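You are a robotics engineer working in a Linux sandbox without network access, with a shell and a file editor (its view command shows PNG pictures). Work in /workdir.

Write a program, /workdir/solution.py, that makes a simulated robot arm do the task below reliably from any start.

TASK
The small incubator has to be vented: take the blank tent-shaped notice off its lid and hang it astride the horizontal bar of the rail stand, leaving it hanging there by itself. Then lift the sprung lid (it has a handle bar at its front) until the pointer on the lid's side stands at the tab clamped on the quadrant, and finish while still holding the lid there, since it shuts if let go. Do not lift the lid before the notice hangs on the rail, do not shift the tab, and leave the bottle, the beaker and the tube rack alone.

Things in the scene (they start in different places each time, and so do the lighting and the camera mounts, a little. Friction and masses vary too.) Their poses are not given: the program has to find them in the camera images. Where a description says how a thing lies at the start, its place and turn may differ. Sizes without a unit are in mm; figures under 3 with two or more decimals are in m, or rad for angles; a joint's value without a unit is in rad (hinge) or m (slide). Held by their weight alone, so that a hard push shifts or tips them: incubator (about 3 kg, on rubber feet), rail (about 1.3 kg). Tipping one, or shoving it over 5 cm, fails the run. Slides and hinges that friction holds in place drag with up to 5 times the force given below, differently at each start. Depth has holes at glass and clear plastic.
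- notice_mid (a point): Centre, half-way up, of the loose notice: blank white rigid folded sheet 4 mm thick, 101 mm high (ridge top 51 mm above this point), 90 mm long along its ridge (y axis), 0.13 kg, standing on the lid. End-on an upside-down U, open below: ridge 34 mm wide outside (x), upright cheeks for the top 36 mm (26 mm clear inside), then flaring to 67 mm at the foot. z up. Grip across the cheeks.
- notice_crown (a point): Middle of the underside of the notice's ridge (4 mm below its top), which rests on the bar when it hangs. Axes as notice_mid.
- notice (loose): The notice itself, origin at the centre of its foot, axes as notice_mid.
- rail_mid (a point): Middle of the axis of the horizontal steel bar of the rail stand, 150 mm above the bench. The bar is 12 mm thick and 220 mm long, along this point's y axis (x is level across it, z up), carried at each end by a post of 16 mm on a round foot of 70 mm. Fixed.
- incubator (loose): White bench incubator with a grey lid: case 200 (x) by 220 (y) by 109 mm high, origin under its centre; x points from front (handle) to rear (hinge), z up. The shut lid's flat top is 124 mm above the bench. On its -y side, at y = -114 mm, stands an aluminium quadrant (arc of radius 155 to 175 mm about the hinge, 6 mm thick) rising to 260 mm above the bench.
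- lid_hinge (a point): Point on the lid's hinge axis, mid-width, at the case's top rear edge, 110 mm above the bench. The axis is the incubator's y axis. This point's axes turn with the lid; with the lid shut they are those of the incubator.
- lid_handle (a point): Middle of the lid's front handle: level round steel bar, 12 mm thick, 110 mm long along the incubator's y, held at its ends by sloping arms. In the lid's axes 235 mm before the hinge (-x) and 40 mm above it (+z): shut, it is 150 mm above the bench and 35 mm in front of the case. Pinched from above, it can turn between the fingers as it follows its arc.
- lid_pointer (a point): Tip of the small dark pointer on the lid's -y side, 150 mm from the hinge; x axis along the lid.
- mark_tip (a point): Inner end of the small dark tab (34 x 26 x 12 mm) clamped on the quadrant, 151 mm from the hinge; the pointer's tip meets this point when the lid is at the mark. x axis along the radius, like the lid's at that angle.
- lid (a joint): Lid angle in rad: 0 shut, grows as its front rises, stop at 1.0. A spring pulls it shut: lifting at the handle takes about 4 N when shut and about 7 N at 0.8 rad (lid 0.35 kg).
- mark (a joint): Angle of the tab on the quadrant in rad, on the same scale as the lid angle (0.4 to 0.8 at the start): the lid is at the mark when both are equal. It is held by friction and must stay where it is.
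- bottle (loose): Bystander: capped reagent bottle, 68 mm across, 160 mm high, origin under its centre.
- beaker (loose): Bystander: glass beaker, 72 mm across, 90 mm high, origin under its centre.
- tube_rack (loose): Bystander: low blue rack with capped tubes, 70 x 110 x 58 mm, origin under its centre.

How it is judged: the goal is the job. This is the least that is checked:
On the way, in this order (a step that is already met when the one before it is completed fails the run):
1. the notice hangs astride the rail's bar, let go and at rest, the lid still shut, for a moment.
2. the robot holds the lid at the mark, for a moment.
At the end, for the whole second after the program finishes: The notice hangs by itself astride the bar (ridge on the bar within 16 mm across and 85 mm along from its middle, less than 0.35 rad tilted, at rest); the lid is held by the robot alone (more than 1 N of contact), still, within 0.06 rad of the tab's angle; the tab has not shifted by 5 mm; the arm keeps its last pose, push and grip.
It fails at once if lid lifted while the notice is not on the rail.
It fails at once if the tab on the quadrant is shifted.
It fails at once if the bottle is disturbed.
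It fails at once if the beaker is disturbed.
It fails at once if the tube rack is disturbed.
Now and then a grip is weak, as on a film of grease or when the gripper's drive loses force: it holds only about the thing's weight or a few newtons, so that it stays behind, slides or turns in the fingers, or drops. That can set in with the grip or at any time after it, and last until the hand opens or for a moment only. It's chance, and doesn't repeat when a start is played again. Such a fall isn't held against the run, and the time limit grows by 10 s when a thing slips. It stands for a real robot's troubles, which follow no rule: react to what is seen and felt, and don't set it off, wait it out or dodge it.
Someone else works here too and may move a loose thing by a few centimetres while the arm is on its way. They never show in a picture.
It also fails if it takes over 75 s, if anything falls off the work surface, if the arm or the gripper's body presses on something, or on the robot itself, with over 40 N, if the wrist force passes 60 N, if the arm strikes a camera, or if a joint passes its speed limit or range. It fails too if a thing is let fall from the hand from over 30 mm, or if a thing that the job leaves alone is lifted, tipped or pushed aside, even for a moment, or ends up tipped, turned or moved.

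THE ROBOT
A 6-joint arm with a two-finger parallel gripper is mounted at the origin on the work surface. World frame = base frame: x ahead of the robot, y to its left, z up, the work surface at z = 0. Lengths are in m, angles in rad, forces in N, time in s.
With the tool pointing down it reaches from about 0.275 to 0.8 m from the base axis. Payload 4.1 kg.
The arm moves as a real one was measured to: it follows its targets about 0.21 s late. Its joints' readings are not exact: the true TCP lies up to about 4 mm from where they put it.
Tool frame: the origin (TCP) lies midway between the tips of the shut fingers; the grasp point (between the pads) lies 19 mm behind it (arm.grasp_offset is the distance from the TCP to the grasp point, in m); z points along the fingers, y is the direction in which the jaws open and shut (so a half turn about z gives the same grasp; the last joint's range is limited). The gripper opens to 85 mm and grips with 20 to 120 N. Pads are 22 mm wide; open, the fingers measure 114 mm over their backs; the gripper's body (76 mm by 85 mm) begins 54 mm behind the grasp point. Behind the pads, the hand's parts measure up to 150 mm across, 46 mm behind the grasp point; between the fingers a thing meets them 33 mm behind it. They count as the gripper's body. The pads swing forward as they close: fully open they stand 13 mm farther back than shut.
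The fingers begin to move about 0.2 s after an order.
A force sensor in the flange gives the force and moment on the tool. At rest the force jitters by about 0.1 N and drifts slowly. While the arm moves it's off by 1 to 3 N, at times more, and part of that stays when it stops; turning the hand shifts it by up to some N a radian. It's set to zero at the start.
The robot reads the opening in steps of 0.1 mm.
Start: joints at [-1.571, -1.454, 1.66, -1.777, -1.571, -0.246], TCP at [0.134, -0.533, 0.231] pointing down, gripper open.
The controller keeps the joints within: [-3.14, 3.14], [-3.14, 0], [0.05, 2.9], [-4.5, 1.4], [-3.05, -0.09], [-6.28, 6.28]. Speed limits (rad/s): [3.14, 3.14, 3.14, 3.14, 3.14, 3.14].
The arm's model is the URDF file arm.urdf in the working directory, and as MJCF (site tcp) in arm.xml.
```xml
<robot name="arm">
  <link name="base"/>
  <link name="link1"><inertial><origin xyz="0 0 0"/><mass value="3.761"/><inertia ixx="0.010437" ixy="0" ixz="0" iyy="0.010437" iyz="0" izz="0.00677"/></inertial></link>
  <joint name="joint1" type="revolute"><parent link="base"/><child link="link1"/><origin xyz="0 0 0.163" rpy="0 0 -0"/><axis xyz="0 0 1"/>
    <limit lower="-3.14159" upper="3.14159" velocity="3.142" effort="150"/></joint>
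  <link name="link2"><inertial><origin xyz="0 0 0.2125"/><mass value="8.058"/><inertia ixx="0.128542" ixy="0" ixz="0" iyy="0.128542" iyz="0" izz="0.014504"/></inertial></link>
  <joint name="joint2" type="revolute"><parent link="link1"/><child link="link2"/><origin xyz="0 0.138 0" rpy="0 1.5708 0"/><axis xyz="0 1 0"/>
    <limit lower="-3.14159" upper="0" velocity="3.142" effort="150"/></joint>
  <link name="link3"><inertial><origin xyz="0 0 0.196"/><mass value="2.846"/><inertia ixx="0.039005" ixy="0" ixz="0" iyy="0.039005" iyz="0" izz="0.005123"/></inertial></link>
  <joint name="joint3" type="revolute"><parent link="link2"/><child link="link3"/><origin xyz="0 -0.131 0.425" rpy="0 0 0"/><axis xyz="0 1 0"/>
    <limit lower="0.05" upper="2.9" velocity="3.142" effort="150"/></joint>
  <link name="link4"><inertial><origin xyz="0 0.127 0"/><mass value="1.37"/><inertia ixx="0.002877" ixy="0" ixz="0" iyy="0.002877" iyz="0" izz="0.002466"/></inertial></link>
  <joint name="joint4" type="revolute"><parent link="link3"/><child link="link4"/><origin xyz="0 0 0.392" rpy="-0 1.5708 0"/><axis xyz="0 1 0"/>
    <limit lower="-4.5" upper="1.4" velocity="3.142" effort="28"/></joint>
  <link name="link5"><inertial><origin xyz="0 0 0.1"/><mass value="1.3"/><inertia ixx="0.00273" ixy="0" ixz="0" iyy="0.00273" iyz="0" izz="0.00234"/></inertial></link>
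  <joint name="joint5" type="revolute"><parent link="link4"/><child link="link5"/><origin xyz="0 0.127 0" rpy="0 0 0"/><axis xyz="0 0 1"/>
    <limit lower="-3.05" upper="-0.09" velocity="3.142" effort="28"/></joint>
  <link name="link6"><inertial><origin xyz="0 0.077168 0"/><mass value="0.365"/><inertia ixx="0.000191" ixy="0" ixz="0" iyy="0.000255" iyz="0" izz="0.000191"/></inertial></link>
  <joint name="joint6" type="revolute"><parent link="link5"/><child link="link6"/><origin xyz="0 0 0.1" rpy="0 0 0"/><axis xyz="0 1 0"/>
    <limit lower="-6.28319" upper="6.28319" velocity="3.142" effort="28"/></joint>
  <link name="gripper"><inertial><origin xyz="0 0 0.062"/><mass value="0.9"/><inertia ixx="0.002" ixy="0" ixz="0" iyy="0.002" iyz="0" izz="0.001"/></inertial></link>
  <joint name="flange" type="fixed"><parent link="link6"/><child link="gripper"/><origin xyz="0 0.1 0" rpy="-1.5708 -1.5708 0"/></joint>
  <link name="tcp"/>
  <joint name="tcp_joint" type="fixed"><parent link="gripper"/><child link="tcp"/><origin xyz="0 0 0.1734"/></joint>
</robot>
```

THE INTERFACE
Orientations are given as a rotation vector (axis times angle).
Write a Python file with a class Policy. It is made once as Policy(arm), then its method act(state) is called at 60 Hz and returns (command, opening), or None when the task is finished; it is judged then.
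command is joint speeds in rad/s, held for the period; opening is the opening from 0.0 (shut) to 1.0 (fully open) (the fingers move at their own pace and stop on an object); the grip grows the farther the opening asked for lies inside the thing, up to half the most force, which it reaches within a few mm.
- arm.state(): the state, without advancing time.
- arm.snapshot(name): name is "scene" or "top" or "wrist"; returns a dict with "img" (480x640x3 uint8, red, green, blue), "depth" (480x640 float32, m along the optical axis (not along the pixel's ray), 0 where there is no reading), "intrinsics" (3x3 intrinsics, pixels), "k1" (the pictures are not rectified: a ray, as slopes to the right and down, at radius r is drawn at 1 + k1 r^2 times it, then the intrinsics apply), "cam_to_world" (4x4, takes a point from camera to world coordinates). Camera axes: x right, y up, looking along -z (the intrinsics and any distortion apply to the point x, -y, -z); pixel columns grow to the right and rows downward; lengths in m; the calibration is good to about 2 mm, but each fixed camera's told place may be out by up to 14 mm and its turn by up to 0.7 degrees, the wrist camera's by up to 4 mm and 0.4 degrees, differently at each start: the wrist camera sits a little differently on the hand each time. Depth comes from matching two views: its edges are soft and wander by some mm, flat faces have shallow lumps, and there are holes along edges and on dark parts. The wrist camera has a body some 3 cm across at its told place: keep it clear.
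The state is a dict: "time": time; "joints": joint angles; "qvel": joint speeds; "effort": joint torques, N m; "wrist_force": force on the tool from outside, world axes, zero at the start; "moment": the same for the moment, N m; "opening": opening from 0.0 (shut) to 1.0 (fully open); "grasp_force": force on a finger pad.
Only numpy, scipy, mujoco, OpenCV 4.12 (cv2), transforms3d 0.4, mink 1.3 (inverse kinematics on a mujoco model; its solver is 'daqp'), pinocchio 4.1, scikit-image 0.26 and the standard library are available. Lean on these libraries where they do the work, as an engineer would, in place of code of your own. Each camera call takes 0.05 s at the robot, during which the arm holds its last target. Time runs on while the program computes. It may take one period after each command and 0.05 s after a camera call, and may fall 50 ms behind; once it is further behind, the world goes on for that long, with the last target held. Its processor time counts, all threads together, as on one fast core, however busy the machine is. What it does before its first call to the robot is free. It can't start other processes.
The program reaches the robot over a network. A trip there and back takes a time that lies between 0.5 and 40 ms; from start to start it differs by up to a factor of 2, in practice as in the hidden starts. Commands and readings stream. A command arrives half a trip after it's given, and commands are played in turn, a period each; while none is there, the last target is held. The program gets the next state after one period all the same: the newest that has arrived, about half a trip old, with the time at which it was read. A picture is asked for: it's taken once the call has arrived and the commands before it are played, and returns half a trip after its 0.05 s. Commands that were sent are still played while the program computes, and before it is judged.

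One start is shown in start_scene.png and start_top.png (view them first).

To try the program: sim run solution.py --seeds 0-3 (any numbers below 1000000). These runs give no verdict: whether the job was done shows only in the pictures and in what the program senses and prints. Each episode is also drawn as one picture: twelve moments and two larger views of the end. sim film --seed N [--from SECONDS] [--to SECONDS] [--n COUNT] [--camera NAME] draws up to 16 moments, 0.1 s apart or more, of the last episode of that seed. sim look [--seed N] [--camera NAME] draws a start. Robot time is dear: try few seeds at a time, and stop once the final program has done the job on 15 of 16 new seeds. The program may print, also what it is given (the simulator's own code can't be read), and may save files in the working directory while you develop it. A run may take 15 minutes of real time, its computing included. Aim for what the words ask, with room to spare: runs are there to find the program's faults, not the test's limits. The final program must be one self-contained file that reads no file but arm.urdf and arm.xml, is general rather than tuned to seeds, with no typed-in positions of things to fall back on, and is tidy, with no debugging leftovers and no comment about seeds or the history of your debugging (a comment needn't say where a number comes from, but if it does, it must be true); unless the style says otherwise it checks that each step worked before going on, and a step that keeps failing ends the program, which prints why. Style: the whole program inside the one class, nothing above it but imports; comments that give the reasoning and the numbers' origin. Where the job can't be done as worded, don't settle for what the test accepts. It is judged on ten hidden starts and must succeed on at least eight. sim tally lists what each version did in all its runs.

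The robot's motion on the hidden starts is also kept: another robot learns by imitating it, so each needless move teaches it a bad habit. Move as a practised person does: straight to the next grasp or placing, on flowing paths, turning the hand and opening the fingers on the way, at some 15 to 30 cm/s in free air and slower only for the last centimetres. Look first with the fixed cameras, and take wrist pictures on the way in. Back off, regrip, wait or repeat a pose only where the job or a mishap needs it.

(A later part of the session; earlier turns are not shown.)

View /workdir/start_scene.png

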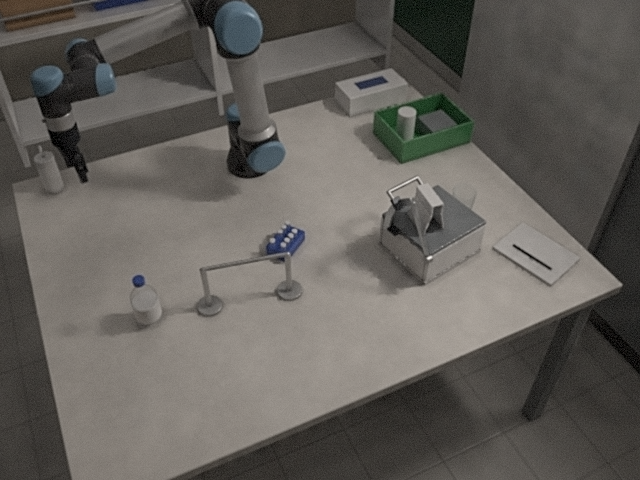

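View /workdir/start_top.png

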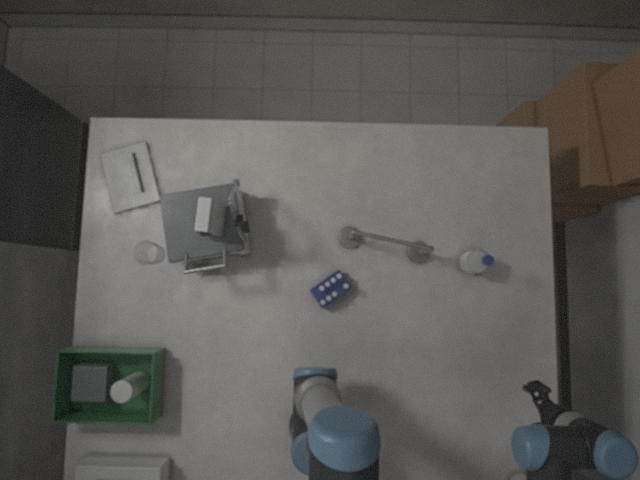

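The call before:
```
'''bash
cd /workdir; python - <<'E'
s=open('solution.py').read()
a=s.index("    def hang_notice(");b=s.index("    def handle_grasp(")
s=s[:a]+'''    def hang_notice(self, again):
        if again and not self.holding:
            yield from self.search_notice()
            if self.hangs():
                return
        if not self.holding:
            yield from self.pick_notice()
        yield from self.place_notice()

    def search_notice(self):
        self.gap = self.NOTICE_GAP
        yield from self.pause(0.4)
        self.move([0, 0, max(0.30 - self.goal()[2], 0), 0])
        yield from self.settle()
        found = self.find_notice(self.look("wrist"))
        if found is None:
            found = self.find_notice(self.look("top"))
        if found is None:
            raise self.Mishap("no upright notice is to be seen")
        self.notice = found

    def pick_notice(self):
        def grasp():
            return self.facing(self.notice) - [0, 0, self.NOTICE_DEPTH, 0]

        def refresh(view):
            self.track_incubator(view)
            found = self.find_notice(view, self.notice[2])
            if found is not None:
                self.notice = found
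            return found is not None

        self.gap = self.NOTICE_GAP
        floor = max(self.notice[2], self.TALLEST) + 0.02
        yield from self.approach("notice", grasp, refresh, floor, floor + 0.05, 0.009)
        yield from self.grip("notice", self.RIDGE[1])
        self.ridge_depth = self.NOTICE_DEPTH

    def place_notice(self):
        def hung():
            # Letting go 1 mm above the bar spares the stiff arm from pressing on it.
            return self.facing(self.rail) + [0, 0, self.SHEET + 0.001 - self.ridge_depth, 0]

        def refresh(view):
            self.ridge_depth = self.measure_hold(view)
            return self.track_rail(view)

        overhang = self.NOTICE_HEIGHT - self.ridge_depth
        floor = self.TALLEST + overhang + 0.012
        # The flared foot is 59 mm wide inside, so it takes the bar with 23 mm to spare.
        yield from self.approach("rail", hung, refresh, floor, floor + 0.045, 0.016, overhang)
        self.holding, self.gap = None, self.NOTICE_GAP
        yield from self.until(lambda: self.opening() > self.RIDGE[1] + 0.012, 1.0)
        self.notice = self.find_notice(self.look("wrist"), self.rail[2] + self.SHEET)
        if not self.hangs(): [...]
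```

View /workdir/t.png

```text
0 [ 0.5397  0.2561  0.     -0.2424] [ 0.6088 -0.0947  0.156   1.7357] [0.5654 0.2501 0.2249 2.421 ] 0.6873871232650531 [ 0.     -0.0015  0.    ] 0.089
1 [ 0.4781 -0.1827  0.      0.2337] [0.5418 0.358  0.156  1.5013] [ 0.4639 -0.1819  0.2241  3.0278] 0.8047743000442724 [0.     0.0025 0.    ] 0.073
2 [ 0.5311  0.2973  0.     -0.2141] [ 0.5803 -0.1979  0.156   1.2227] [0.5684 0.3059 0.2248 0.9831] 0.7354668304283711 [ 0.     -0.0007  0.    ] 0.056
3 [ 0.5971 -0.1341  0.      0.0577] [0.6152 0.2324 0.156  1.2943] [ 0.608  -0.1021  0.2249  2.7279] 0.5450533166681061 [ 0.     -0.0004  0.    ] 0.062
4 [ 0.5971  0.1559  0.     -0.2343] [ 0.6464 -0.1696  0.156   1.2753] [0.6384 0.1236 0.2242 1.2111] 0.4951174564264631 [ 0.     -0.0002  0.    ] 0.06
5 [ 0.536  -0.3013  0.     -0.1109] [0.6807 0.236  0.156  1.1984] [ 0.5566 -0.2891  0.2242  1.9871] 0.4577787662324816 [ 0.     -0.0012  0.    ] 0.058
6 [ 0.5898  0.2225  0.     -0.0685] [ 0.579  -0.1491  0.156   1.4479] [0.6191 0.1971 0.2246 1.8124] 0.636023857266913 [ 0.     -0.0014  0.    ] 0.079
7 [ 0.5811 -0.1931  0.     -0.1114] [0.637  0.2783 0.156  1.8431] [ 0.5762 -0.1936  0.2253  0.0546] 0.45038343310704654 [0.     0.0009 0.    ] 0.084
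8 [0.5291 0.1663 0.     0.1372] [ 0.6238 -0.3284  0.156   1.481 ] [0.5578 0.1848 0.226  1.6756] 0.5385213843786825 [0.     0.0012 0.    ] 0.075
9 [ 0.5576 -0.2854  0.      0.1049] [0.5847 0.2623 0.156  1.8925] [ 0.5668 -0.2628  0.225   1.9074] 0.836096840163255 [ 0.     -0.0018  0.    ] 0.076
10 [ 0.5834  0.2861  0.     -0.1893] [ 0.5366 -0.2792  0.156   1.8378] [0.6244 0.2908 0.2255 0.0213] 0.8133673884567197 [0.     0.0022 0.    ] 0.072
11 [ 0.5416  0.2252  0.     -0.2215] [ 0.5419 -0.0743  0.156   1.2842] [0.5849 0.1931 0.2255 1.3747] 0.6208307749799404 [ 0.     -0.0012  0.    ] 0.06
seed 0: ran (26.11 s, 0.12 s of it while the program computed)
  peaks (forces smoothed over 0.04 s; joint_speed as a share of its limit): {'wrist_N': 40.65, 'joint_speed': 0.26}
  printed:
    17.6 s, raise_lid: the lid does not stay at the tab
    19.4 s, raise_lid: the hand has met an obstacle
    20.2 s, raise_lid: the hand has met an obstacle
    The notice hangs on the rail and the lid is held at the tab.
    log 2
seed 1: ran (17.12 s, 0.11 s of it while the program computed)
  peaks (forces smoothed over 0.04 s; joint_speed as a share of its limit): {'wrist_N': 13.88, 'joint_speed': 0.42}
  printed:
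    The notice hangs on the rail and the lid is held at the tab.
    log 1
seed 0 drawn, picture: /workdir/pics/film_16_0.png
seed 1 drawn, picture: /workdir/pics/film_16_1.png
2 run
   [0.05] find_incubator -> [ 0.4782 -0.1818  0.      0.2166]  (8 ms)
   [0.05] find_rail -> [0.5416 0.3589 0.156  1.4972]  (4 ms)
   [0.05] find_notice -> [ 0.4704 -0.1838  0.2238  3.0526]  (4 ms)
   [0.05] measure_tab -> 0.8197  (4 ms)
   [0.16] calibrate_wrist -> None [0.     0.0024 0.    ] (18 ms)
   [2.26] measure_tab -> 0.8023  (2 ms)
   [2.26] track_incubator -> True [ 0.486  -0.1974 -0.0019  0.2396] (12 ms)
   [2.26] find_notice -> [ 0.473  -0.1971  0.2235  3.0272]  (3 ms)
   [2.55] measure_tab -> 0.7995  (0 ms)
   [2.55] track_incubator -> True [ 0.487  -0.198  -0.0019  0.2316] (8 ms)
   [2.55] find_notice -> [ 0.4728 -0.1969  0.2235  2.9861]  (4 ms)
   [6.17] measure_hold -> 0.0309  (0 ms)
   [6.17] track_rail -> True [0.546  0.3444 0.1541 1.536 ] (7 ms)
   [6.43] measure_hold -> 0.0308  (0 ms)
   [6.43] track_rail -> True [0.5505 0.343  0.1543 1.4918] (3 ms)
   [7.72] find_notice -> [0.5511 0.3428 0.1587 1.5507]  (7 ms)
   [10.45] measure_tab -> None  (4 ms)
   [10.45] track_incubator -> True [ 0.4865 -0.197  -0.0021  0.2333] (9 ms)
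   [10.92] measure_tab -> None  (0 ms)
   [10.92] track_incubator -> True [ 0.4859 -0.1967 -0.002   0.2307] (6 ms)
   [13.93] measure_lid -> 0.7879  (0 ms)
   [13.93] measure_tab -> 0.8314  (3 ms)
   [14.62] measure_lid -> 0.8329  (0 ms)
   [14.62] measure_tab -> 0.8748  (2 ms)
   [15.32] measure_lid -> 0.8764  (1 ms)
   [15.32] measure_tab -> 0.8845  (0 ms)
   [15.78] measure_lid -> 0.8788  (1 ms)
   [15.78] measure_tab -> 0.8856  (0 ms)
   [0.05] find_incubator -> [ 0.5402  0.2553  0.     -0.2495]  (14 ms)
   [0.05] find_rail -> [ 0.6087 -0.0938  0.156   1.7189]  (5 ms)
   [0.05] find_notice -> [0.5604 0.2543 0.2243 2.3685]  (5 ms)
   [0.05] measure_tab -> None  (4 ms)
   [0.17] calibrate_wrist -> None [ 0.     -0.0015  0.    ] (17 ms)
   [3.75] measure_tab -> 0.6774  (0 ms)
   [3.75] track_incubator -> True [ 0.5298  0.2569 -0.0017 -0.2436] (6 ms)
   [3.75] find_notice -> None  (4 ms)
   [4.01] measure_tab -> 0.6659  (0 ms)
   [4.01] track_incubator -> True [ 0.5304  0.256  -0.0017 -0.2342] (9 ms)
   [4.01] find_notice -> [0.549  0.2539 0.2239 2.4168]  (4 ms)
   [6.92] measure_hold -> 0.031  (0 ms)
   [6.92] track_rail -> False [ 0.6087 -0.0938  0.156   1.7189] (6 ms)
   [7.21] measure_hold -> 0.031  (0 ms)
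   [7.21] track_rail -> True [ 0.6002 -0.0921  0.1537  1.7567] (6 ms)
   [8.49] find_notice -> [ 0.6006 -0.0912  0.1588  1.7403]  (7 ms)
   [10.61] measure_tab -> 0.6715  (4 ms)
   [10.61] track_incubator -> True [ 0.5308  0.2583 -0.0017 -0.2172] (9 ms)
   [11.07] measure_tab -> 0.6666  (4 ms)
   [11.07] track_incubator -> True [ 0.5299  0.2571 -0.0013 -0.2347] (8 ms)
   [13.92] measure_lid -> 0.6534  (0 ms)
   [13.92] measure_tab -> 0.6971  (3 ms)
   [14.62] measure_lid -> 0.6969  (0 ms)
   [14.62] measure_tab -> 0.7398  (3 ms)
   [15.32] measure_lid -> 0.7412  (1 ms)
   [15.32] measure_tab -> 0.7059  (0 ms)
   [16.02] measure_lid -> 0.71  (1 ms)
   [16.02] measure_tab -> 0.7534  (0 ms)
   [16.72] measure_lid -> 0.7497  (1 ms)
   [16.72] measure_tab -> 0.708  (0 ms)
   [17.45] measure_lid -> 0.7116  (2 ms)
   [17.45] measure_tab -> 0.7027  (0 ms)
   [20.58] measure_tab -> None  (4 ms)
   [20.58] track_incubator -> True [ 0.5323  0.2561 -0.0009 -0.2357] (10 ms)
   [20.64] measure_tab -> None  (0 ms)
   [20.64] track_incubator -> True [ 0.5322  0.2557 -0.0009 -0.2379] (10 ms)
   [24.27] measure_lid -> 0.6891  (3 ms)
   [24.27] measure_tab -> 0.701  (0 ms)
   [24.76] measure_lid -> 0.6914  (0 ms)
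   [24.76] measure_tab -> 0.6998  (4 ms)
2.57 [ 0.41  -0.023  0.301 -0.967] [ 0.382 -0.078  0.301] v0.28 [-2.9 -0.6  0.7] gap 60 60.0 gf 0.0
2.70 [ 0.428  0.01   0.301 -0.944] [ 0.4   -0.046  0.301] v0.28 [-3.3  1.1 -1.3] gap 60 60.0 gf 0.0
2.83 [ 0.446  0.043  0.301 -0.921] [ 0.417 -0.013  0.301] v0.28 [-2.9  1.  -0. ] gap 60 60.0 gf 0.0
2.97 [ 0.464  0.076  0.301 -0.898] [0.435 0.02  0.301] v0.28 [-3.   0.5  1.1] gap 60 60.0 gf 0.0
3.10 [ 0.481  0.108  0.301 -0.875] [0.453 0.053 0.301] v0.28 [-2.6  1.4  0.7] gap 60 60.0 gf 0.0
3.23 [ 0.499  0.141  0.301 -0.852] [0.471 0.085 0.301] v0.28 [-3.2 -1.2 -1. ] gap 60 60.0 gf 0.0
3.37 [ 0.517  0.174  0.301 -0.829] [0.488 0.118 0.301] v0.28 [-4.4 -1.8 -0.1] gap 60 60.0 gf 0.0
3.50 [ 0.535  0.207  0.299 -0.807] [0.506 0.151 0.301] v0.28 [-3.3  0.3 -1.2] gap 60 60.0 gf 0.0
3.63 [ 0.549  0.234  0.29  -0.788] [0.524 0.184 0.3  ] v0.28 [-5.7 -0.5 -1.9] gap 60 60.0 gf 0.0
3.82 [ 0.558  0.249  0.271 -0.777] [0.544 0.222 0.292] v0.24 [-2.8  0.4 -0. ] gap 60 60.0 gf 0.0
3.95 [ 0.56   0.254  0.246 -0.773] [0.553 0.239 0.28 ] v0.17 [-4.6  0.6  0.2] gap 60 60.0 gf 0.0
4.14 [ 0.557  0.254  0.221 -0.76 ] [0.559 0.251 0.255] v0.15 [-4.7 -1.7  0.1] gap 60 60.0 gf 0.0
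4.28 [ 0.551  0.254  0.203 -0.731] [0.559 0.253 0.235] v0.15 [-4.1 -0.5  1.1] gap 60 60.0 gf 0.0
4.41 [ 0.549  0.254  0.194 -0.725] [0.554 0.254 0.215] v0.15 [-5.8  0.7  0. ] gap 60 60.0 gf 0.0
4.54 [ 0.549  0.254  0.193 -0.725] [0.551 0.254 0.202] v0.10 [-4.9  0.2 -0.7] gap 60 60.0 gf 0.0
4.67 [ 0.549  0.254  0.193 -0.725] [0.55  0.254 0.196] v0.05 [-5.4 -0.8 -0.5] gap 0 60.0 gf 0.0
4.81 [ 0.549  0.254  0.193 -0.725] [0.549 0.254 0.194] v0.02 [-5.5 -0.9 -0. ] gap 0 60.0 gf 0.0
4.94 [ 0.549  0.254  0.193 -0.725] [0.549 0.254 0.193] v0.00 [-5.  -0.4  0.2] gap 0 44.3 gf 0.0
5.08 [ 0.549  0.254  0.193 -0.725] [0.549 0.254 0.193] v0.00 [-5.6 -0.6  2.6] gap 0 33.0 gf 61.8
5.21 [ 0.549  0.254  0.199 -0.725] [0.549 0.254 0.193] v0.00 [-4.9 -0.4 -0.3] gap 0 33.0 gf 61.6
5.34 [ 0.549  0.254  0.216 -0.725] [0.549 0.254 0.196] v0.02 [-5.2 -0.5 -2.1] gap 0 33.0 gf 61.5
5.47 [ 0.549  0.252  0.247 -0.728] [0.549 0.254 0.207] v0.08 [-5.5 -0.6 -2.5] gap 0 33.0 gf 61.5
5.61 [ 0.551  0.242  0.284 -0.749] [0.549 0.253 0.23 ] v0.17 [-5.1  0.6 -2. ] gap 0 33.0 gf 61.5
5.74 [ 0.555  0.218  0.32  -0.798] [0.551 0.247 0.262] v0.24 [-4.5 -0.4 -0.6] gap 0 33.0 gf 61.5
5.88 [ 0.561  0.183  0.349 -0.866] [0.554 0.23  0.297] v0.29 [-4.5 -0.7 -0.3] gap 0 33.0 gf 61.5
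6.01 [ 0.567  0.147  0.365 -0.94 ] [0.559 0.203 0.329] v0.32 [-4.2  1.6  0.4] gap 0 33.0 gf 61.5
6.14 [ 0.574  0.11   0.369 -1.014] [0.565 0.17  0.351] v0.31 [-5.   0.8 -0.1] gap 0 33.0 gf 61.4
6.28 [ 0.58   0.073  0.369 -1.088] [0.571 0.134 0.363] v0.29 [-5.   0.1 -0.7] gap 0 33.0 gf 61.4
6.41 [ 0.586  0.036  0.365 -1.162] [0.577 0.097 0.367] v0.28 [-3.   0.5 -1.5] gap 0 33.0 gf 61.4
6.54 [ 0.593 -0.001  0.353 -1.236] [0.583 0.061 0.366] v0.28 [-3.5 -1.  -0.8] gap 0 33.0 gf 61.4
6.67 [ 0.599 -0.037  0.332 -1.309] [0.59  0.024 0.359] v0.28 [-0.9 -0.1  0.1] gap 0 33.0 gf 61.4
6.81 [ 0.604 -0.068  0.306 -1.371] [ 0.596 -0.013  0.343] v0.30 [ 0.1 -1.4 -1. ] gap 0 33.0 gf 61.4
6.99 [ 0.608 -0.087  0.279 -1.409] [ 0.603 -0.056  0.313] v0.29 [ 0.9 -1.1 -1.3] gap 0 33.0 gf 61.4
7.12 [ 0.609 -0.093  0.252 -1.422] [ 0.606 -0.075  0.293] v0.21 [-0.2 -0.1  0.5] gap 0 33.0 gf 61.4
7.31 [ 0.608 -0.094  0.225 -1.417] [ 0.608 -0.089  0.262] v0.19 [ 1.1 -0.2 -1.1] gap 0 33.0 gf 61.4
7.44 [ 0.602 -0.093  0.197 -1.395] [ 0.608 -0.092  0.24 ] v0.16 [ 0.1  1.1 -1.4] gap 0 33.0 gf 61.4
7.58 [ 0.6   -0.092  0.17  -1.385] [ 0.605 -0.093  0.214] v0.19 [ 1.3  0.4 -2.4] gap 0 33.0 gf 61.4
7.71 [ 0.6   -0.092  0.147 -1.385] [ 0.603 -0.093  0.188] v0.20 [-0.1  1.1 -1.5] gap 0 33.0 gf 61.4
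7.84 [ 0.6   -0.092  0.133 -1.385] [ 0.601 -0.092  0.163] v0.19 [ 1.   0.3 -1.3] gap 0 33.0 gf 61.4
7.97 [ 0.6   -0.092  0.128 -1.385] [ 0.601 -0.092  0.144] v0.14 [-0.3 -0.3 -2.1] gap 0 33.0 gf 61.4
8.11 [ 0.6   -0.092  0.128 -1.385] [ 0.6   -0.092  0.134] v0.08 [ 0.6 -0.1 -1.5] gap 0 33.0 gf 61.4
8.24 [ 0.6   -0.092  0.128 -1.385] [ 0.6   -0.092  0.129] v0.03 [ 0.2 -0.  -0.9] gap 60 33.0 gf 61.4
8.38 [ 0.6   -0.092  0.128 -1.385] [ 0.6   -0.092  0.128] v0.01 [ 0.4 -0.3 -0.1] gap 60 36.5 gf 0.0
8.56 [ 0.6   -0.092  0.128 -1.385] [ 0.6   -0.092  0.128] v0.00 [0.6 0.  0.6] gap 60 59.8 gf 0.0
8.69 [ 0.6   -0.092  0.135 -1.385] [ 0.6   -0.092  0.128] v0.00 [ 0.2 -0.1  0.2] gap 60 60.0 gf 0.0
8.82 [ 0.6   -0.092  0.154 -1.385] [ 0.6   -0.092  0.132] v0.03 [ 0.3  0.2 -1.8] gap 60 60.0 gf 0.0
8.96 [ 0.598 -0.087  0.186 -1.39 ] [ 0.6   -0.092  0.144] v0.09 [ 0.2 -1.3 -1.2] gap 60 60.0 gf 0.0
9.09 [ 0.589 -0.071  0.223 -1.408] [ 0.599 -0.089  0.168] v0.18 [-0.4 -1.7  0. ] gap 60 60.0 gf 0.0
9.22 [ 0.575 -0.044  0.259 -1.438] [ 0.594 -0.079  0.201] v0.26 [ 0.3 -1.3 -2.1] gap 60 60.0 gf 0.0
9.36 [ 0.558 -0.012  0.284 -1.474] [ 0.584 -0.059  0.236] v0.31 [1.4 0.1 0.3] gap 60 60.0 gf 0.0
9.49 [ 0.54   0.021  0.297 -1.511] [ 0.569 -0.031  0.266] v0.33 [-0.5 -0.4  1.5] gap 60 60.0 gf 0.0
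9.62 [ 0.523  0.054  0.299 -1.547] [0.552 0.001 0.286] v0.31 [ 3.8 -0.6  1.7] gap 60 60.0 gf 0.0
9.76 [ 0.505  0.087  0.299 -1.584] [0.535 0.033 0.295] v0.29 [ 2.5 -0.7  0.7] gap 60 60.0 gf 0.0
9.89 [ 0.488  0.12   0.299 -1.62 ] [0.518 0.066 0.298] v0.28 [ 0.3 -0.7 -0.4] gap 60 60.0 gf 0.0
10.03 [ 0.47   0.153  0.299 -1.657] [0.5   0.099 0.299] v0.28 [ 2.1  1.5 -2.4] gap 60 60.0 gf 0.0
10.16 [ 0.453  0.186  0.299 -1.693] [0.483 0.132 0.299] v0.28 [ 1.7  0.7 -1.7] gap 60 60.0 gf 0.0
10.29 [ 0.435  0.219  0.296 -1.73 ] [0.465 0.165 0.299] v0.28 [ 2.7 -1.9  0.6] gap 60 60.0 gf 0.0
10.43 [ 0.418  0.251  0.286 -1.765] [0.448 0.198 0.297] v0.28 [ 3.7 -1.2  0.7] gap 60 60.0 gf 0.0
10.56 [ 0.406  0.274  0.266 -1.79 ] [0.431 0.23  0.291] v0.28 [ 4.  -1.4  0.9] gap 40 60.0 gf 0.0
10.74 [ 0.4    0.285  0.24  -1.798] [0.413 0.263 0.273] v0.22 [ 4.1 -2.5  1.4] gap 40 60.0 gf 0.0
10.88 [ 0.399  0.287  0.213 -1.79 ] [0.406 0.277 0.254] v0.19 [ 3.  -2.   0.4] gap 40 51.8 gf 0.0
11.01 [ 0.399  0.287  0.186 -1.788] [0.402 0.284 0.23 ] v0.19 [ 3.5 -1.7  0.4] gap 40 40.0 gf 0.0
11.19 [ 0.399  0.288  0.161 -1.791] [0.4   0.287 0.197] v0.18 [ 2.4 -0.7 -0.2] gap 40 40.0 gf 0.0
11.32 [ 0.399  0.288  0.142 -1.802] [0.4   0.287 0.176] v0.16 [ 2.1 -2.2  0.2] gap 40 40.0 gf 0.0
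11.46 [ 0.399  0.289  0.133 -1.806] [0.399 0.288 0.155] v0.15 [ 4.4 -2.2 -1. ] gap 40 40.0 gf 0.0
11.59 [ 0.399  0.289  0.131 -1.806] [0.399 0.288 0.141] v0.11 [ 3.3 -1.2  0.2] gap 40 40.0 gf 0.0
11.72 [ 0.399  0.289  0.131 -1.806] [0.399 0.288 0.134] v0.05 [ 4.  -2.   0.6] gap 0 40.0 gf 0.0
11.86 [ 0.399  0.289  0.131 -1.806] [0.399 0.288 0.132] v0.02 [ 3.7 -1.5  0.5] gap 0 40.0 gf 0.0
11.99 [ 0.399  0.289  0.131 -1.806] [0.399 0.289 0.131] v0.01 [ 4.1 -1.5  0.2] gap 0 26.7 gf 0.0
12.12 [ 0.399  0.289  0.131 -1.806] [0.398 0.289 0.131] v0.00 [-1.8 -1.3  3.6] gap 0 9.9 gf 58.4
12.26 [ 0.399  0.288  0.133 -1.806] [0.398 0.289 0.131] v0.00 [-2.1 -0.9  3.4] gap 0 9.9 gf 58.4
12.39 [ 0.401  0.288  0.141 -1.806] [0.398 0.289 0.132] v0.01 [ 0.4  0.3 -3.8] gap 0 9.8 gf 58.4
12.53 [ 0.405  0.287  0.158 -1.806] [0.399 0.288 0.137] v0.04 [-0.3  1.4 -4.7] gap 0 9.8 gf 58.3
12.66 [ 0.412  0.285  0.178 -1.806] [0.402 0.288 0.148] v0.09 [-3.1  0.4 -4.6] gap 0 9.8 gf 58.3
12.79 [ 0.421  0.283  0.199 -1.806] [0.407 0.287 0.165] v0.13 [-6.7  0.7 -4.7] gap 0 9.8 gf 58.2
12.93 [ 0.432  0.281  0.219 -1.806] [0.414 0.285 0.185] v0.16 [-6.7 -1.1 -4. ] gap 0 9.8 gf 58.3
13.06 [ 0.444  0.278  0.237 -1.806] [0.424 0.283 0.205] v0.17 [-6.3  0.2 -3.4] gap 0 9.8 gf 58.3
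13.19 [ 0.457  0.274  0.253 -1.806] [0.436 0.28  0.224] v0.17 [-6.   0.4 -2.9] gap 0 9.8 gf 58.2
13.32 [ 0.467  0.272  0.263 -1.806] [0.448 0.277 0.241] v0.16 [-5.3 -1.2 -2.4] gap 0 9.8 gf 58.3
13.46 [ 0.471  0.271  0.267 -1.806] [0.459 0.274 0.254] v0.13 [-6.3  0.7 -1.1] gap 0 9.8 gf 58.2
13.59 [ 0.472  0.271  0.267 -1.806] [0.466 0.273 0.262] v0.08 [-6.5  0.5 -1.6] gap 0 9.7 gf 58.3
13.72 [ 0.472  0.271  0.267 -1.806] [0.469 0.272 0.265] v0.03 [-7.7  0.7 -0.1] gap 0 9.7 gf 58.4
13.86 [ 0.472  0.271  0.267 -1.806] [0.47  0.272 0.266] v0.01 [-6.6  0.9 -0.9] gap 0 9.7 gf 58.4
14.05 [ 0.474  0.271  0.269 -1.806] [0.47  0.272 0.267] v0.00 [-6.4  1.7 -1.3] gap 0 9.7 gf 58.3
14.18 [ 0.478  0.27   0.273 -1.806] [0.472 0.271 0.268] v0.01 [-6.7  1.3 -0.9] gap 0 9.7 gf 58.4
14.32 [ 0.479  0.269  0.274 -1.806] [0.475 0.271 0.271] v0.03 [-7.8  1.  -0.1] gap 0 9.7 gf 58.4
14.45 [ 0.479  0.269  0.274 -1.806] [0.477 0.27  0.273] v0.02 [-7.5  0.7 -0.9] gap 0 9.7 gf 58.4
14.63 [ 0.479  0.269  0.274 -1.806] [0.478 0.27  0.274] v0.01 [-7.5  0.2  0.5] gap 0 9.7 gf 58.5
14.77 [ 0.482  0.269  0.277 -1.806] [0.478 0.27  0.274] v0.00 [-7.2  0.9  0.6] gap 0 9.7 gf 58.5
14.90 [ 0.486  0.268  0.28  -1.806] [0.479 0.269 0.275] v0.01 [-8.   0.2 -0.2] gap 0 9.7 gf 58.4
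15.03 [ 0.487  0.267  0.281 -1.806] [0.483 0.269 0.278] v0.03 [-7.2  0.2 -0.3] gap 0 9.7 gf 58.3
15.17 [ 0.487  0.267  0.281 -1.806] [0.485 0.268 0.279] v0.02 [-7.7  0.8 -0.5] gap 0 9.7 gf 58.3
15.35 [ 0.487  0.267  0.281 -1.806] [0.485 0.268 0.28 ] v0.01 [-7.2  0.2 -0.5] gap 0 9.7 gf 58.3
15.48 [ 0.484  0.268  0.279 -1.806] [0.486 0.268 0.28 ] v0.00 [-7.7  0.7 -0. ] gap 0 9.7 gf 58.4
15.62 [ 0.481  0.269  0.276 -1.806] [0.484 0.268 0.279] v0.01 [-6.3  0.6  1.2] gap 0 9.7 gf 58.4
15.75 [ 0.48   0.269  0.275 -1.806] [0.482 0.269 0.277] v0.03 [-6.7  0.6  0.9] gap 0 9.7 gf 58.5
15.88 [ 0.48   0.269  0.275 -1.806] [0.48  0.269 0.276] v0.01 [-7.1  1.   1.1] gap 0 9.7 gf 58.5
16.07 [ 0.481  0.269  0.276 -1.806] [0.48  0.269 0.275] v0.00 [-7.1  0.9  1.1] gap 0 9.7 gf 58.5
16.20 [ 0.484  0.268  0.279 -1.806] [0.48  0.269 0.275] v0.00 [-7.1  0.9  0.1] gap 0 9.7 gf 58.4
16.33 [ 0.488  0.267  0.282 -1.806] [0.482 0.269 0.277] v0.02 [-7.4  0.5  0.1] gap 0 9.7 gf 58.4
16.47 [ 0.488  0.267  0.282 -1.806] [0.485 0.268 0.279] v0.03 [-7.3  0.4 -0.6] gap 0 9.7 gf 58.3
16.60 [ 0.488  0.267  0.282 -1.806] [0.486 0.268 0.281] v0.02 [-7.   0.4 -0.7] gap 0 9.7 gf 58.3
16.78 [ 0.488  0.267  0.282 -1.806] [0.487 0.267 0.281] v0.01 [-7.3  0.5  0.6] gap 0 9.7 gf 58.5
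16.92 [ 0.484  0.268  0.278 -1.806] [0.487 0.268 0.281] v0.00 [-7.3  0.7  1.5] gap 0 9.7 gf 58.6
17.05 [ 0.481  0.269  0.276 -1.806] [0.485 0.268 0.28 ] v0.02 [-6.8  0.2  2.7] gap 0 9.7 gf 58.6
17.18 [ 0.481  0.269  0.276 -1.806] [0.482 0.269 0.277] v0.03 [-7.8  0.8  2.6] gap 0 9.7 gf 58.7
17.32 [ 0.481  0.269  0.276 -1.806] [0.48  0.269 0.276] v0.01 [-7.1  0.5  2.7] gap 0 9.7 gf 58.7
17.50 [ 0.481  0.269  0.276 -1.806] [0.48  0.269 0.276] v0.00 [-7.5  0.3  2.9] gap 0 9.7 gf 58.7
17.63 [ 0.481  0.269  0.276 -1.806] [0.48  0.269 0.276] v0.00 [-7.2  0.6  2.5] gap 0 9.7 gf 58.7
17.77 [ 0.48   0.269  0.275 -1.806] [0.48  0.269 0.276] v0.00 [-7.6  0.3  2.7] gap 0 9.7 gf 58.7
17.90 [ 0.474  0.27   0.27  -1.806] [0.479 0.269 0.275] v0.01 [-7.   1.   3.1] gap 0 9.7 gf 58.7
18.03 [ 0.463  0.273  0.259 -1.806] [0.476 0.27  0.272] v0.03 [-7.4  0.4  4.7] gap 0 9.7 gf 58.8
18.17 [ 0.449  0.277  0.243 -1.806] [0.468 0.272 0.265] v0.08 [-6.2 -0.1  3.6] gap 0 9.7 gf 58.8
18.30 [ 0.435  0.28   0.225 -1.806] [0.457 0.275 0.252] v0.13 [-3.4 -0.9  4.6] gap 0 9.7 gf 58.8
18.43 [ 0.424  0.282  0.205 -1.806] [0.444 0.278 0.236] v0.16 [-1.7 -0.3  0.5] gap 0 9.7 gf 59.2
18.57 [ 0.414  0.285  0.185 -1.806] [0.432 0.281 0.218] v0.17 [0.3 0.  0.3] gap 0 9.7 gf 58.8
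18.70 [ 0.406  0.287  0.164 -1.806] [0.421 0.283 0.198] v0.17 [-0.5 -1.1 -0.1] gap 0 9.7 gf 58.4
18.83 [ 0.401  0.288  0.146 -1.806] [0.412 0.286 0.178] v0.17 [ 3.7  1.  -1.2] gap 0 9.7 gf 58.3
18.97 [ 0.399  0.288  0.135 -1.806] [0.406 0.287 0.158] v0.15 [ 7.8 -0.1 -3.8] gap 0 9.7 gf 58.3
19.10 [ 0.398  0.289  0.131 -1.806] [0.402 0.288 0.144] v0.11 [12.7 -1.5 -3.2] gap 0 9.5 gf 58.4
19.23 [ 0.398  0.289  0.131 -1.806] [0.4   0.288 0.136] v0.06 [10.3 -2.9  8. ] gap 0 9.5 gf 59.6
19.37 [ 0.398  0.289  0.131 -1.806] [0.4   0.288 0.134] v0.02 [ 4.7 -7.7 23.3] gap 0 9.5 gf 61.2
19.50 [ 0.401  0.288  0.134 -1.806] [0.4   0.288 0.133] v0.00 [ 2.  -8.3 25.2] gap 0 9.5 gf 61.4
19.63 [ 0.4    0.288  0.131 -1.806] [0.401 0.288 0.134] v0.01 [-3.3 -7.4 21.5] gap 0 9.5 gf 61.0
19.77 [ 0.4    0.289  0.131 -1.806] [0.401 0.288 0.134] v0.00 [-8.1 -9.1 27.6] gap 0 9.5 gf 61.7
19.90 [ 0.4    0.289  0.131 -1.806] [0.401 0.288 0.133] v0.01 [-12.  -10.3  33.1] gap 0 9.5 gf 62.3
20.03 [ 0.4    0.289  0.131 -1.806] [0.401 0.289 0.133] v0.00 [-12.7 -10.8  35.3] gap 0 9.5 gf 62.6
20.17 [ 0.4    0.289  0.131 -1.806] [0.401 0.289 0.133] v0.00 [-13.3 -10.7  36.1] gap 40 9.5 gf 62.6
20.30 [ 0.401  0.289  0.133 -1.806] [0.401 0.289 0.132] v0.00 [ 3.3 -0.5  1.4] gap 40 13.1 gf 0.0
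20.43 [ 0.401  0.289  0.133 -1.806] [0.4   0.289 0.132] v0.00 [ 4.  -1.8  0.3] gap 40 32.7 gf 0.0
20.68 [ 0.4    0.289  0.138 -1.806] [0.401 0.289 0.134] v0.01 [ 4.2 -1.6 -0.3] gap 40 40.0 gf 0.0
20.81 [ 0.4    0.288  0.155 -1.807] [0.4   0.289 0.136] v0.02 [ 3.  -1.8 -0.8] gap 40 40.0 gf 0.0
20.94 [ 0.401  0.288  0.181 -1.808] [0.4   0.288 0.146] v0.08 [ 2.8 -2.8 -1.1] gap 40 40.0 gf 0.0
21.07 [ 0.401  0.288  0.201 -1.809] [0.401 0.288 0.166] v0.15 [ 4.9 -2.1 -0.7] gap 40 40.0 gf 0.0
21.21 [ 0.401  0.288  0.204 -1.809] [0.401 0.288 0.187] v0.16 [ 4.2 -2.4  1.3] gap 40 40.0 gf 0.0
21.34 [ 0.401  0.288  0.189 -1.809] [0.401 0.288 0.198] v0.08 [ 3.8 -1.8  1.2] gap 40 40.0 gf 0.0
21.48 [ 0.401  0.288  0.167 -1.809] [0.401 0.288 0.194] v0.03 [ 3.5 -1.8  1.4] gap 40 40.0 gf 0.0
21.61 [ 0.401  0.288  0.147 -1.809] [0.401 0.288 0.179] v0.11 [ 3.6 -0.8  0.3] gap 40 40.0 gf 0.0
21.74 [ 0.401  0.288  0.134 -1.809] [0.401 0.288 0.16 ] v0.14 [ 3.9 -1.2  0.1] gap 40 40.0 gf 0.0
21.88 [ 0.401  0.288  0.131 -1.809] [0.401 0.288 0.144] v0.12 [ 3.7 -2.3 -0.2] gap 40 40.0 gf 0.0
22.01 [ 0.401  0.288  0.131 -1.809] [0.401 0.288 0.136] v0.06 [ 3.8 -1.   0.2] gap 0 40.0 gf 0.0
22.14 [ 0.401  0.288  0.131 -1.809] [0.401 0.288 0.132] v0.02 [ 4.1 -1.4  0.2] gap 0 40.0 gf 0.0
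22.27 [ 0.401  0.288  0.131 -1.809] [0.401 0.288 0.131] v0.01 [ 3.5 -1.6  0. ] gap 0 29.3 gf 0.0
22.41 [ 0.401  0.288  0.131 -1.809] [0.401 0.288 0.131] v0.00 [-0.8 -1.   2.8] gap 0 9.9 gf 57.0
22.54 [ 0.401  0.287  0.133 -1.809] [0.401 0.288 0.131] v0.00 [ 0.9 -1.9  2.5] gap 0 9.8 gf 58.4
22.68 [ 0.403  0.287  0.14  -1.809] [0.401 0.288 0.132] v0.01 [ 2.8 -1.1 -3.8] gap 0 9.8 gf 58.4
22.81 [ 0.406  0.286  0.156 -1.809] [0.402 0.287 0.136] v0.03 [ 2.3  0.4 -5.2] gap 0 9.8 gf 58.4
22.94 [ 0.413  0.285  0.176 -1.809] [0.404 0.287 0.147] v0.08 [-0.8  1.5 -5.1] gap 0 9.8 gf 58.3
23.07 [ 0.422  0.282  0.197 -1.809] [0.408 0.286 0.163] v0.13 [-7.7 -0.2 -2.8] gap 0 9.8 gf 58.3
23.21 [ 0.432  0.28   0.217 -1.809] [0.416 0.284 0.183] v0.16 [-6.4  0.9 -4.2] gap 0 9.8 gf 58.2
23.34 [ 0.445  0.277  0.235 -1.809] [0.425 0.282 0.203] v0.17 [-5.5  0.5 -3.5] gap 0 9.8 gf 58.2
23.48 [ 0.459  0.274  0.252 -1.809] [0.436 0.279 0.222] v0.17 [-6.1 -0.8 -3.2] gap 0 9.8 gf 58.3
23.61 [ 0.471  0.271  0.265 -1.809] [0.449 0.276 0.24 ] v0.17 [-6.9  0.4 -2.3] gap 0 9.7 gf 58.3
23.74 [ 0.478  0.269  0.272 -1.809] [0.462 0.273 0.255] v0.15 [-6.2  1.4 -2. ] gap 0 9.7 gf 58.3
23.88 [ 0.48   0.268  0.273 -1.809] [0.471 0.271 0.265] v0.11 [-6.9  1.4 -0. ] gap 0 9.7 gf 58.3
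24.01 [ 0.48   0.268  0.273 -1.809] [0.476 0.27  0.27 ] v0.06 [-7.6  1.7  0.1] gap 0 9.7 gf 58.4
24.14 [ 0.48   0.268  0.273 -1.809] [0.478 0.269 0.272] v0.02 [-7.   1.9 -0.4] gap 0 9.7 gf 58.4
24.32 [ 0.48   0.268  0.273 -1.809] [0.479 0.269 0.273] v0.01 [-6.6  2.  -0.5] gap 0 9.7 gf 58.3
24.46 [ 0.48   0.268  0.273 -1.809] [0.479 0.269 0.273] v0.00 [-6.7  1.9 -1. ] gap 0 9.7 gf 58.3
24.59 [ 0.48   0.268  0.273 -1.809] [0.479 0.269 0.273] v0.00 [-6.4  2.1 -0.4] gap 0 9.7 gf 58.3
Traceback (most recent call last):
  File "/workdir/off.py", line 15, in <module>
    print(k,p.track_incubator(v),p.incubator,p.measure_tab(v,60),p.track_rail(v),p.rail,p.find_notice(v,p.notice),round(time.time()-t,3))
                                                                                        ~~~~~~~~~~~~~^^^^^^^^^^^^
  File "/workdir/solution.py", line 649, in find_notice
    for points, rim in self.patches(view, height, 0.008, 0.018):
                       ~~~~~~~~~~~~^^^^^^^^^^^^^^^^^^^^^^^^^^^^
  File "/workdir/solution.py", line 502, in patches
    mask = (np.abs(z - height) < tolerance).astype(np.uint8)
                   ~~^~~~~~~~
ValueError: operands could not be broadcast together with shapes (240,320) (4,)
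```

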